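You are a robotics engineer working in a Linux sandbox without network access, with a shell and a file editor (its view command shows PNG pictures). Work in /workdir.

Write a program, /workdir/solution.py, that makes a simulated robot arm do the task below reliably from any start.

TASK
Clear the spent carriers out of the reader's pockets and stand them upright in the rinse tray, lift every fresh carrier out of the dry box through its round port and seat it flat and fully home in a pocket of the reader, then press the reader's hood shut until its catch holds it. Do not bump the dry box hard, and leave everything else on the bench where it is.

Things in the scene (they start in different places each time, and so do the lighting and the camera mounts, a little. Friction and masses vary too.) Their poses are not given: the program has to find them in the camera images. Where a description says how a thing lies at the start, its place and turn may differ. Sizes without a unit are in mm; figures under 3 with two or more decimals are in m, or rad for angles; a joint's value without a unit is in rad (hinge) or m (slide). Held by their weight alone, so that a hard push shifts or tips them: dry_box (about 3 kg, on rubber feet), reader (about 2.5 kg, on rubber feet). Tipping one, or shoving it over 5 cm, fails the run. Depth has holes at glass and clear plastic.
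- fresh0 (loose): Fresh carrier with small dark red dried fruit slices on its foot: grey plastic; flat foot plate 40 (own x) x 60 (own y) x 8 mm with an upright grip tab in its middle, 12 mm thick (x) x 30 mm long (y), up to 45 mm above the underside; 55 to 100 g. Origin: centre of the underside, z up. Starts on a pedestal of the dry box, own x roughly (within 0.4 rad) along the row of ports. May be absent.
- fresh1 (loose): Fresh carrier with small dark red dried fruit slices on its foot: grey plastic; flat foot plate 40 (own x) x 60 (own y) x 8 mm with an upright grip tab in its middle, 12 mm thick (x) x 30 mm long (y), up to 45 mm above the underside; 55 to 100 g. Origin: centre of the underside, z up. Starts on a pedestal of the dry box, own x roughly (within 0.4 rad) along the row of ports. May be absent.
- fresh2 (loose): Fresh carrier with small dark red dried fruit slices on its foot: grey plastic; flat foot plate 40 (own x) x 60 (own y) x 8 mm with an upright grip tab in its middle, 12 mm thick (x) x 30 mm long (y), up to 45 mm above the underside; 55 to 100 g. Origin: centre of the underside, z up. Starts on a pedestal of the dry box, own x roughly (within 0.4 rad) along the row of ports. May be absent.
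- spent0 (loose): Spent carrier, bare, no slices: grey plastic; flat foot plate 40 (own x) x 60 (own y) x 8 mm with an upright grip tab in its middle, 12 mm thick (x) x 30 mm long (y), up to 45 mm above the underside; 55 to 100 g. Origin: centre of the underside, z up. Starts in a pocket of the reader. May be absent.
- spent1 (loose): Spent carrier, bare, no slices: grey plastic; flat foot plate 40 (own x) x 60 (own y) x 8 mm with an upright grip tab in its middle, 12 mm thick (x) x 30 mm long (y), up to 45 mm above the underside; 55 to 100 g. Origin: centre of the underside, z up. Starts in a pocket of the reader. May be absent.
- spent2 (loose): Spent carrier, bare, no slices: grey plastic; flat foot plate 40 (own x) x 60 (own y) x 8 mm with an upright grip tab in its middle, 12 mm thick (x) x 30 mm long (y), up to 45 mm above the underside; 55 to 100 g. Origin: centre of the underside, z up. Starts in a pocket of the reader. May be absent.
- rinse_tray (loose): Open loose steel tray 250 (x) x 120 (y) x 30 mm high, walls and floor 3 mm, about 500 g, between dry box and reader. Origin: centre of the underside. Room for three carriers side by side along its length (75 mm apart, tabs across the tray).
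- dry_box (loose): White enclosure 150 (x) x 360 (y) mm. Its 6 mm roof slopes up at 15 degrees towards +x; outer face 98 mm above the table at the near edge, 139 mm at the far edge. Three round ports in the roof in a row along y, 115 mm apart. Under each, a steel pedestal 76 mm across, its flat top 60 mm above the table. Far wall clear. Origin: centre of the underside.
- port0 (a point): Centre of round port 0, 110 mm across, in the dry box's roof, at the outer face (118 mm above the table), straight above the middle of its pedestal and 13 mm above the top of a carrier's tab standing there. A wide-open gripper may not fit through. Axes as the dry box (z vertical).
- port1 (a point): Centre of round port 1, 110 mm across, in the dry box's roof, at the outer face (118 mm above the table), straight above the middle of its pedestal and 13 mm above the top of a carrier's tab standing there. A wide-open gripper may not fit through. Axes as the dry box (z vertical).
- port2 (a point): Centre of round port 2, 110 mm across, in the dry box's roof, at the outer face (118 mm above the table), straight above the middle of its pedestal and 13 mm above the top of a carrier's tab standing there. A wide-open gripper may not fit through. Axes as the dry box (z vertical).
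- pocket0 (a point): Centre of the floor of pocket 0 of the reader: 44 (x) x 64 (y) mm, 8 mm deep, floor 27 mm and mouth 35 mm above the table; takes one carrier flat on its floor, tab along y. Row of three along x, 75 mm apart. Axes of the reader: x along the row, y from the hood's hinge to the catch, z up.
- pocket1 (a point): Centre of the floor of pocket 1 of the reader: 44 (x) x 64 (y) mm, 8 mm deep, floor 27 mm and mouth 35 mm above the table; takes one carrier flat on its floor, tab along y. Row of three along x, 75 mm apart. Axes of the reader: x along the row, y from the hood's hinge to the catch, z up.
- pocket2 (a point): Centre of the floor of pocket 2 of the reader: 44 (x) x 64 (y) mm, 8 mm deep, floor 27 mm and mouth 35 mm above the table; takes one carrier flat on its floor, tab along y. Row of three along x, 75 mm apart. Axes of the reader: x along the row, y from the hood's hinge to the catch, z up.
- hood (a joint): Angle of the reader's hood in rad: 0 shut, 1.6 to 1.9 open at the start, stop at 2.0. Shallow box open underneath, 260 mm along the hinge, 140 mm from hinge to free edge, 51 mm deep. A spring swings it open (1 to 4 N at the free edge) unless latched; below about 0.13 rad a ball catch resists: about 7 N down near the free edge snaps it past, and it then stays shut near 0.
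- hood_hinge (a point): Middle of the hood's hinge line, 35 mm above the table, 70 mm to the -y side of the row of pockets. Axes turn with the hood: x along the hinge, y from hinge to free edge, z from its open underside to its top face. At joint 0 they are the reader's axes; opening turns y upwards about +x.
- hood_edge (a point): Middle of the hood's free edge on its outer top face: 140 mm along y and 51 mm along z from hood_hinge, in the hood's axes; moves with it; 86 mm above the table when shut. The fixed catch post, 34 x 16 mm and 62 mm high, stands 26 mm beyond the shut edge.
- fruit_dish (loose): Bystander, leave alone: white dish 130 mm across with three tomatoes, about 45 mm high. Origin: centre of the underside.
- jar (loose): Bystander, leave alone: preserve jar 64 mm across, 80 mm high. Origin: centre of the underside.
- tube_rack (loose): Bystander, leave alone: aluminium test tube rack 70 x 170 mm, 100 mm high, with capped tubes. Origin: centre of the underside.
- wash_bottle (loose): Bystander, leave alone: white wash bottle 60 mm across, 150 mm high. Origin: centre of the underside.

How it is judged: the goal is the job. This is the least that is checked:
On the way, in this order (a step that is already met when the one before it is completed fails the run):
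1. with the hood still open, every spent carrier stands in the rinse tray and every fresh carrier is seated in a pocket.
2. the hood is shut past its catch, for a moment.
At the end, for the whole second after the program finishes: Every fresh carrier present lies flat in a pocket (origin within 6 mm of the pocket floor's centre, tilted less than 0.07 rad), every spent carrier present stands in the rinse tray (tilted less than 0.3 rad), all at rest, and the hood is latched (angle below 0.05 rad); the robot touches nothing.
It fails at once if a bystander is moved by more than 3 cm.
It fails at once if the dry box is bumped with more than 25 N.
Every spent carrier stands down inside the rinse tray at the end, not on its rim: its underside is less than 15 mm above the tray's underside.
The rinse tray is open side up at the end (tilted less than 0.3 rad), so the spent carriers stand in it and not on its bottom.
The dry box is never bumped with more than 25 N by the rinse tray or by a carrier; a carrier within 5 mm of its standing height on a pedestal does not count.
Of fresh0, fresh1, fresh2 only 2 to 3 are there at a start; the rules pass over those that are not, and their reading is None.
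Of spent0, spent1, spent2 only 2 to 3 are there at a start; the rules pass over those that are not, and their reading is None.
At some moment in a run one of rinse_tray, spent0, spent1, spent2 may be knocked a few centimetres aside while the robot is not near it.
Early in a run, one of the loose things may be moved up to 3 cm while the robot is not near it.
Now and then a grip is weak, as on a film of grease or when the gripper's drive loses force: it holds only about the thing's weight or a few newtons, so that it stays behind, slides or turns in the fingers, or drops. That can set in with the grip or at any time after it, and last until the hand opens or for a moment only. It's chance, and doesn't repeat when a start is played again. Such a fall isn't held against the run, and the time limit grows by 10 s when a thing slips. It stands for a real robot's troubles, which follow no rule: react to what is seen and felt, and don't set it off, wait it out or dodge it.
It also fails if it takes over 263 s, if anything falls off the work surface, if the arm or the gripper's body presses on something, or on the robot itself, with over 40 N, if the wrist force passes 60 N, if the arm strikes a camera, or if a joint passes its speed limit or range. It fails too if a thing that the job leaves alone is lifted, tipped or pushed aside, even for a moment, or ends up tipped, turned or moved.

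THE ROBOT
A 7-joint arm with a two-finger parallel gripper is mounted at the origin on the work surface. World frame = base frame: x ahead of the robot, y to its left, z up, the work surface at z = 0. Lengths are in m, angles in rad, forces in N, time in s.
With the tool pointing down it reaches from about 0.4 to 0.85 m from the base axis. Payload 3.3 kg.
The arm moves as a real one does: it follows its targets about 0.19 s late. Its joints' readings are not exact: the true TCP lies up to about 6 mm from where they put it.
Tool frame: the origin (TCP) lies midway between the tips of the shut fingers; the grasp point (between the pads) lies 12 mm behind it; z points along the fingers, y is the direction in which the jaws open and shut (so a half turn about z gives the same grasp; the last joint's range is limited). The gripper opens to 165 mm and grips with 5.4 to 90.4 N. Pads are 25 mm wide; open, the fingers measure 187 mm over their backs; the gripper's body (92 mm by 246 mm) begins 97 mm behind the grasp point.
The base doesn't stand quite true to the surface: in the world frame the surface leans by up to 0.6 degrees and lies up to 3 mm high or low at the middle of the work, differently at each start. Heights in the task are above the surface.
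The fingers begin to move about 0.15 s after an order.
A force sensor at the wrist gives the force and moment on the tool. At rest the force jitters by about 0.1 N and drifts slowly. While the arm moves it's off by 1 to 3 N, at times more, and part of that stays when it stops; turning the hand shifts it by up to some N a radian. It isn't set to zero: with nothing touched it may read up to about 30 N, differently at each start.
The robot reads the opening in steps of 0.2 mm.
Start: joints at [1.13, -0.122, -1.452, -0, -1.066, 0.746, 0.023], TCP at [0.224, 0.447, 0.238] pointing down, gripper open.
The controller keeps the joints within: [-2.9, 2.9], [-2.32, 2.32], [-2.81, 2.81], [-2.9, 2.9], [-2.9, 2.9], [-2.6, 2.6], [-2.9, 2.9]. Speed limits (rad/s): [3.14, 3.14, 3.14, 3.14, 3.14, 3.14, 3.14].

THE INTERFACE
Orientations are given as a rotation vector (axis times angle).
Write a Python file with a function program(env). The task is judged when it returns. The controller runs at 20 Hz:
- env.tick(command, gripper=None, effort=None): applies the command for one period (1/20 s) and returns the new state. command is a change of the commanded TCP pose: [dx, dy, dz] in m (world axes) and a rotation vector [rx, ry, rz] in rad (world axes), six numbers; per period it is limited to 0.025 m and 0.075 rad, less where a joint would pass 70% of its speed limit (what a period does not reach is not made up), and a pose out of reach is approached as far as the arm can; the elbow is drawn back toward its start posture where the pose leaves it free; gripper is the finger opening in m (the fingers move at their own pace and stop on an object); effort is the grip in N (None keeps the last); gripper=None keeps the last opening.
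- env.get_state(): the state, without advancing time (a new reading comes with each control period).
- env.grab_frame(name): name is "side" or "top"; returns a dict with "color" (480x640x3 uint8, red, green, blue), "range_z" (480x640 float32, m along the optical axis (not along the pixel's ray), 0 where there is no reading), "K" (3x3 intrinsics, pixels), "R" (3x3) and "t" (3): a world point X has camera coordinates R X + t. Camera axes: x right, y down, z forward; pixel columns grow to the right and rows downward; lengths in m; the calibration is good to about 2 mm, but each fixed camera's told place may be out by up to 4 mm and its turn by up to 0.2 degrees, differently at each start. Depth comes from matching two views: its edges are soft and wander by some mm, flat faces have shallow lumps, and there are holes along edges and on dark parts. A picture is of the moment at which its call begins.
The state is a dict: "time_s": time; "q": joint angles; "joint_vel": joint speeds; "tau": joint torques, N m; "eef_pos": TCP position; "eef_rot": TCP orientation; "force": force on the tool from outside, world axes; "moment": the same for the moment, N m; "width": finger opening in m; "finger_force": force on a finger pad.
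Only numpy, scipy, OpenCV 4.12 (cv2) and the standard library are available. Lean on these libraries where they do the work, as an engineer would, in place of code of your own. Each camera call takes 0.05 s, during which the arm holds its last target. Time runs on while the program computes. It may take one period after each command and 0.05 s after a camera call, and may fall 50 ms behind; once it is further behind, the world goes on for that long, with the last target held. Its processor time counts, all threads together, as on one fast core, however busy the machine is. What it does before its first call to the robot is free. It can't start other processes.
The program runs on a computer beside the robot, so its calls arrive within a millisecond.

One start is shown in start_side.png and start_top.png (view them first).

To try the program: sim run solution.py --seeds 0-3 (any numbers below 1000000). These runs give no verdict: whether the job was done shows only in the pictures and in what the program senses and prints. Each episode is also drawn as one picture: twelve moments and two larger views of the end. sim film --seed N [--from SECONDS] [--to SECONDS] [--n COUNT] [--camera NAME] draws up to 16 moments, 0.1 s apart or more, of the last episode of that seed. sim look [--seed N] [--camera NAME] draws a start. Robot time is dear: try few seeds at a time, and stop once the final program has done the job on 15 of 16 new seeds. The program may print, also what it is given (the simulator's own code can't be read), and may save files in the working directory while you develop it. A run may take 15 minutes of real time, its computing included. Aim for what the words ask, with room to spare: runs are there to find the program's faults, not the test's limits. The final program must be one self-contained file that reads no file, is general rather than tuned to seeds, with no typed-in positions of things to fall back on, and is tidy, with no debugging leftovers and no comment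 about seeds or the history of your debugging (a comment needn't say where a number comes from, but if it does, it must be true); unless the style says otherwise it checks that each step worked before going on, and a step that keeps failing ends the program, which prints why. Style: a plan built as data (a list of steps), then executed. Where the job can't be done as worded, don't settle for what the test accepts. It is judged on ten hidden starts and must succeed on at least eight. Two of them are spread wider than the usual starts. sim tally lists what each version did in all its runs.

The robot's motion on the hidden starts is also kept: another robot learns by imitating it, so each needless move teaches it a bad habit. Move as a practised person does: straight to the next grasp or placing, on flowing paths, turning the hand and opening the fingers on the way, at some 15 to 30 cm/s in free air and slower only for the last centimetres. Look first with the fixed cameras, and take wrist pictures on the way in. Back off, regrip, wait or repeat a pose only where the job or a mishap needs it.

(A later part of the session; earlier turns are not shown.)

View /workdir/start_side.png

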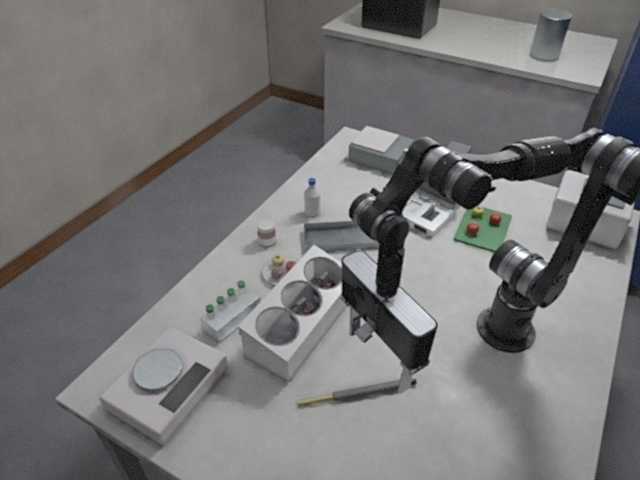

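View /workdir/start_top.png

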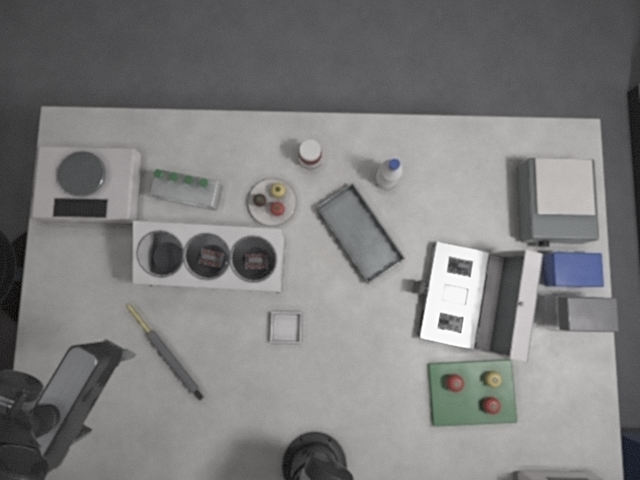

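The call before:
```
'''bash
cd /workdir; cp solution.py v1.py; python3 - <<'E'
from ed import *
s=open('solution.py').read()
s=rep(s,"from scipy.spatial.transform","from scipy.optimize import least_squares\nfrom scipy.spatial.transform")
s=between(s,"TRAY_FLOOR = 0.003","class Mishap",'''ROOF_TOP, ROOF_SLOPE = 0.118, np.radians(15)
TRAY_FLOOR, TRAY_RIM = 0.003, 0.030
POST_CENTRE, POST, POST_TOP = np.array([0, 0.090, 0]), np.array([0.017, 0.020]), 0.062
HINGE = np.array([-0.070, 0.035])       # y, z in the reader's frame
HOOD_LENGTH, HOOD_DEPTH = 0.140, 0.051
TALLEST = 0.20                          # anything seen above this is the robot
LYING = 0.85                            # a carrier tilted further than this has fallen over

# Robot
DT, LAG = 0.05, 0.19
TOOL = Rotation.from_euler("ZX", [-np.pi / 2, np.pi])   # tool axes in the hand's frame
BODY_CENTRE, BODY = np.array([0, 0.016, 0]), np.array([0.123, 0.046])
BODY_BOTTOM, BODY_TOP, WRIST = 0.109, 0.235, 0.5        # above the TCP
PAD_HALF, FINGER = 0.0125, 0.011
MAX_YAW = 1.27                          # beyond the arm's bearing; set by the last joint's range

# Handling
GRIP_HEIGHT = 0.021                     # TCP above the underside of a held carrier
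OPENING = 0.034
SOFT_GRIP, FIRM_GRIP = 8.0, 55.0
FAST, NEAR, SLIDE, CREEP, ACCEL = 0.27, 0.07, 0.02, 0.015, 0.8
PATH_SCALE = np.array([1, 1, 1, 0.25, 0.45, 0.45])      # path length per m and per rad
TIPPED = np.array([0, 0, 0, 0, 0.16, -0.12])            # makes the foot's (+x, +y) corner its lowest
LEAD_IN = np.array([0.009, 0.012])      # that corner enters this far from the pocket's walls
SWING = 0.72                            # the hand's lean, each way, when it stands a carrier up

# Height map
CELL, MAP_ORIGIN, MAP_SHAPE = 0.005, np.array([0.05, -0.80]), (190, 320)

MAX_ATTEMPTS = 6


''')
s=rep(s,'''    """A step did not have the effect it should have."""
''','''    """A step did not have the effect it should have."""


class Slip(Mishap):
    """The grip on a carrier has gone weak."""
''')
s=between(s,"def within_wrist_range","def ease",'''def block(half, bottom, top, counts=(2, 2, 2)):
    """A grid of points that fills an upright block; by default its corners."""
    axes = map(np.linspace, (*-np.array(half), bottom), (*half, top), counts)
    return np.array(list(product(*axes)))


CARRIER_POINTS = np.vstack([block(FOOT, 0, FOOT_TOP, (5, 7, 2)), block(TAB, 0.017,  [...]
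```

View /workdir/m0.png

View /workdir/m1.png

```text
0 0.01 ['s1', 's2', 'f1', 'f2'] [4.8 0.5 0. ] -0.033 (array([ 0.,  0., 21.]), 0.034, 0) (array([ 0.,  0., 21.]), 0.034, 2)
1 0.012 ['s0', 's1', 's2', 'f0', 'f1'] [ 2.3  0.  16.3] -0.066 (array([ 0.,  0., 21.]), 0.034, 0) (array([ 0.,  0., 21.]), 0.034, 0)
2 0.01 ['s0', 's1', 'f0', 'f1'] [ 0.5 -3.5  6.3] -0.033 (array([ 0.,  0., 21.]), 0.034, 0) (array([ 0.,  0., 21.]), 0.034, 0)
3 0.011 ['s0', 's1', 's2', 'f0', 'f1'] [ 4.2  0.7 -3.8] -0.066 (array([ 0.,  0., 21.]), 0.034, 0) (array([ 0.,  0., 21.]), 0.034, 0)
4 0.01 ['s0', 's1', 'f0', 'f1'] [  2.6  -4.2 -13.8] -0.033 (array([ 0.,  0., 21.]), 0.034, 0) (array([ 0.,  0., 21.]), 0.034, 1)
5 0.011 ['s0', 's2', 'f0', 'f1'] [ 1.8  0.5 15. ] -0.033 (array([ 0.,  0., 21.]), 0.034, 0) (array([ 0.,  0., 21.]), 0.034, 0)
6 0.011 ['s0', 's1', 's2', 'f1', 'f2'] [1.8 0.5 6.3] -0.066 (array([ 0.,  0., 21.]), 0.034, 1) (array([ 0.,  0., 21.]), 0.034, 0)
7 0.012 ['s0', 's1', 's2', 'f0', 'f1', 'f2'] [ 3.5 -2.3 10. ] -0.066 (array([ 0.,  0., 21.]), 0.034, 0) (array([ 0.,  0., 21.]), 0.034, 0) (array([ 0.,  0., 21.]), 0.034, 2)
8 0.011 ['s0', 's1', 's2', 'f0', 'f1'] [ 3.7 -3.  -6.3] -0.066 (array([ 0.,  0., 21.]), 0.034, 1) (array([ 0.,  0., 21.]), 0.034, 0)
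9 0.011 ['s0', 's1', 's2', 'f0', 'f2'] [2.6 0.5 6.3] -0.066 (array([ 0.,  0., 21.]), 0.034, 4) (array([ 0.,  0., 21.]), 0.034, 0)
10 0.01 ['s1', 's2', 'f1', 'f2'] [3.  0.5 6.3] -0.033 (array([ 0.,  0., 21.]), 0.034, 0) (array([ 0.,  0., 21.]), 0.034, 0)
11 0.011 ['s0', 's2', 'f0', 'f1', 'f2'] [ 1.4 -1.2 15. ] -0.033 (array([ 0.,  0., 21.]), 0.034, 0) (array([ 0.,  0., 21.]), 0.034, 0) (array([ 0.,  0., 21.]), 0.034, 0)
12 0.01 ['s0', 's2', 'f0', 'f1'] [ 2.3 -6.7 15. ] -0.033 (array([ 0.,  0., 21.]), 0.034, 0) (array([ 0.,  0., 21.]), 0.034, 1)
13 0.012 ['s0', 's1', 's2', 'f0', 'f1', 'f2'] [ 4.2 -2.5  6.3] -0.066 (array([ 0.,  0., 21.]), 0.034, 0) (array([ 0.,  0., 21.]), 0.034, 0) (array([ 0.,  0., 21.]), 0.034, 0)
14 0.01 ['s0', 's2', 'f0', 'f2'] [4.2 0.  6.3] -0.033 (array([ 0.,  0., 21.]), 0.034, 0) (array([ 0.,  0., 21.]), 0.034, 0)
15 0.01 ['s1', 's2', 'f0', 'f1'] [ 4.6 -4.8 -3.8] -0.033 (array([ 0.,  0., 21.]), 0.034, 0) (array([ 0.,  0., 21.]), 0.034, 0)
1 [array([  771.1,  -161.3,   104.3, -1706.1]), array([  677.9,   139.5,    -1.7, -1666.4]), array([ 575.3,  115.1,   89.8, -943. ]), array([  554.2,   168.3,    91.3, -3080.7]), array([  528.7,   281.1,    92.6, -2833.8]), array([  517. ,  -455.4,    93.7, -2908. ]), array([ 520.3,  -76.2,    3.4, 3023.2]), array([  504. ,   396.4,    91.9, -2824.3]), array([ 498.3,  457.4,   90.4, 3122.4]), array([ 449.1, -296.9,   26.3, 2818. ]), array([  428.9,   147.5,    57.1, -3043.6]), array([  432.2,   -56.7,     0.5, -3115.8]), array([  404.3,   255.8,    58.1, -2935.3]), array([ 380.7, -266.6,   24.9, 2623.6]), array([ 385.2,  -79. ,    1.8, 3049.5]), array([  379.2,   363.6,    58.7, -3087.1]), array([ 286.8, -350.6,   94.1, 2781.1]), array([  49.1,   -4.7,   87.2, 2841.5])]
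   fit 529 5.25 [ 0.4 -0.1  0.   1.8 -0.  -0.1]
   fit 247 2.28 [ 0.5 -0.1  0.  -3.1 -0.  -0. ]
0.340812723
8 [array([ 784.9, -164.2,  106. , 2749.7]), array([ 746.1,  301.6,   52.2, 2485. ]), array([  733.9,   150.4,    -0.4, -2135.5]), array([  563. ,  -525.8,    96. , -2789.4]), array([  538. ,   330. ,    92.8, -2682.3]), array([ 519.3,  356.1,   90.7, -925.4]), array([  532.6,   -23.7,     0.4, -2284.2]), array([  509.4,   205.4,    57.5, -2824.9]), array([  480.5,   447.3,    92. , -2720.8]), array([  489.3,  -283.1,    16.5, -1855.7]), array([  461.5,   316.1,    61.5, -2622.7]), array([  466.2,  -122.9,    46.1, -2525.5]), array([  451.2,   185.5,    58.6, -2795.9]), array([  403.6,   294.9,    56.7, -2800.6]), array([  362.7,   397.2,    57.8, -2938.5])]
   fit 289 2.14 [ 0.5 -0.   0.  -2.3  0.   0. ]
0.1936449539999998
8 [array([ 784.9, -164.2,  106. , 2749.7]), array([ 746.1,  301.6,   52.2, 2485. ]), array([  733.9,   150.4,    -0.4, -2135.5]), array([  563. ,  -525.8,    96. , -2789.4]), array([  538. ,   330. ,    92.8, -2682.3]), array([ 519.3,  356.1,   90.7, -925.4]), array([  532.6,   -23.7,     0.4, -2284.2]), array([  509.4,   205.4,    57.5, -2824.9]), array([  480.5,   447.3,    92. , -2720.8]), array([  489.3,  -283.1,    16.5, -1855.7]), array([  461.5,   316.1,    61.5, -2622.7]), array([  466.2,  -122.9,    46.1, -2525.5]), array([  451.2,   185.5,    58.6, -2795.9]), array([  403.6,   294.9,    56.7, -2800.6]), array([  362.7,   397.2,    57.8, -2938.5])]
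   fit 289 5.39 [ 0.5 -0.1  0.  -2.4 -0.   0.5]
   fit 289 2.14 [ 0.5 -0.   0.  -2.3  0.   0. ]
0.3251102250000004
the tray has moved
4 [array([  730.5,  -140.5,   103.6, -2348.3]), array([  677.6,  -414.9,   111.1, -3016. ]), array([  677.4,  -381. ,    95.8, -2575.2]), array([ 654.8,  451. ,   10.4, 2746.1]), array([ 609. ,  448. ,   87.8, 2903.1]), array([ 587.3,  385.9,   91.4, 2923.9]), array([ 562.8,  269.9,   91.1, 2977.8]), array([  567.4,   -27.7,    -0.2, -2339.7]), array([  548.6,  -174.2,    15.3, -1731.3]), array([ 508.9,  293.6,   58.1, 3023. ]), array([  510.9,   -72.4,     1.3, -2460.2]), array([ 476.2,  178.8,   58.5, 2737. ]), array([ 461.1,  410.3,   57.8, 3033. ]), array([  473. ,  -736.6,    11.8, -2897.7]), array([ 438.6,  298.9,   57.1, 2987.7]), array([  427.4,  -418.9,   109.2, -2838. ]), array([  360.1,  -730. ,    65. , -2840.7])]
   fit 341 2.1 [ 0.5  0.2  0.1  2.7 -0.   0. ]
0.20644670799999965
5 [array([  734.1,  -162.1,   104.9, -1936.6]), array([ 638.2,  391.5,   88.6, 3108.1]), array([ 587.7,  221.4,   91. , 2865.5]), array([  575.1,  -489.2,    99.5, -2529.4]), array([ 538.6, -367.8,   24.8, 2986. ]), array([  539.1,  -121.1,    -0.1, -2342.1]), array([ 523.6,  239.6,   59.5, 3110.1]), array([ 495.8,  367.8,   56.3, 2818.2]), array([ 505.3,  430.4,   51.1, 2894.7]), array([ 495.6,  136.6,   59. , 2597.2]), array([  478.4,  -264.9,    17.1, -1635.6]), array([ 464.1,  259.7,   57.4, 3013.1]), array([  328.2,  -451. ,    29.6, -3103.2])]
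   fit 127 2.18 [ 0.5 -0.4  0.   2.9  0.   0. ]
0.18701969599999924
7 [array([  777.1,  -190.5,   105.3, -1793.9]), array([ 746.9,  247.3,   52.4, -958.2]), array([ 704.8,  387.1,   11.4, 2918.3]), array([  651.7,  -399. ,   108.1, -2335.4]), array([  597.4,  -284.1,    25.9, -3021.1]), array([  591.8,   -60.1,    -0.9, -3081.2]), array([  495.7,   414.6,    91.8, -2913.7]), array([  524.1,   -66.3,     1.7, -3088.5]), array([  459.4,   589.7,    89.1, -2675.2]), array([  457.5,   280.3,    59. , -2556.8]), array([  438.6,   402.1,    58.7, -2860.1]), array([  401.2,   270.7,    57.6, -3069.2]), array([ 400.3,  501.8,   59.9, 3049.4]), array([  372.6,   379.2,    58.6, -2867.6]), array([ 399.4, -409.9,   94.1, 2791.9]), array([  343.1,   489.6,    57.4, -2871.2]), array([  366. ,  -739.7,    62. , -2966.4])]
   fit 378 2.27 [ 0.5 -0.1  0.   0.2  0.   0.1]
0.19579489599999977
```

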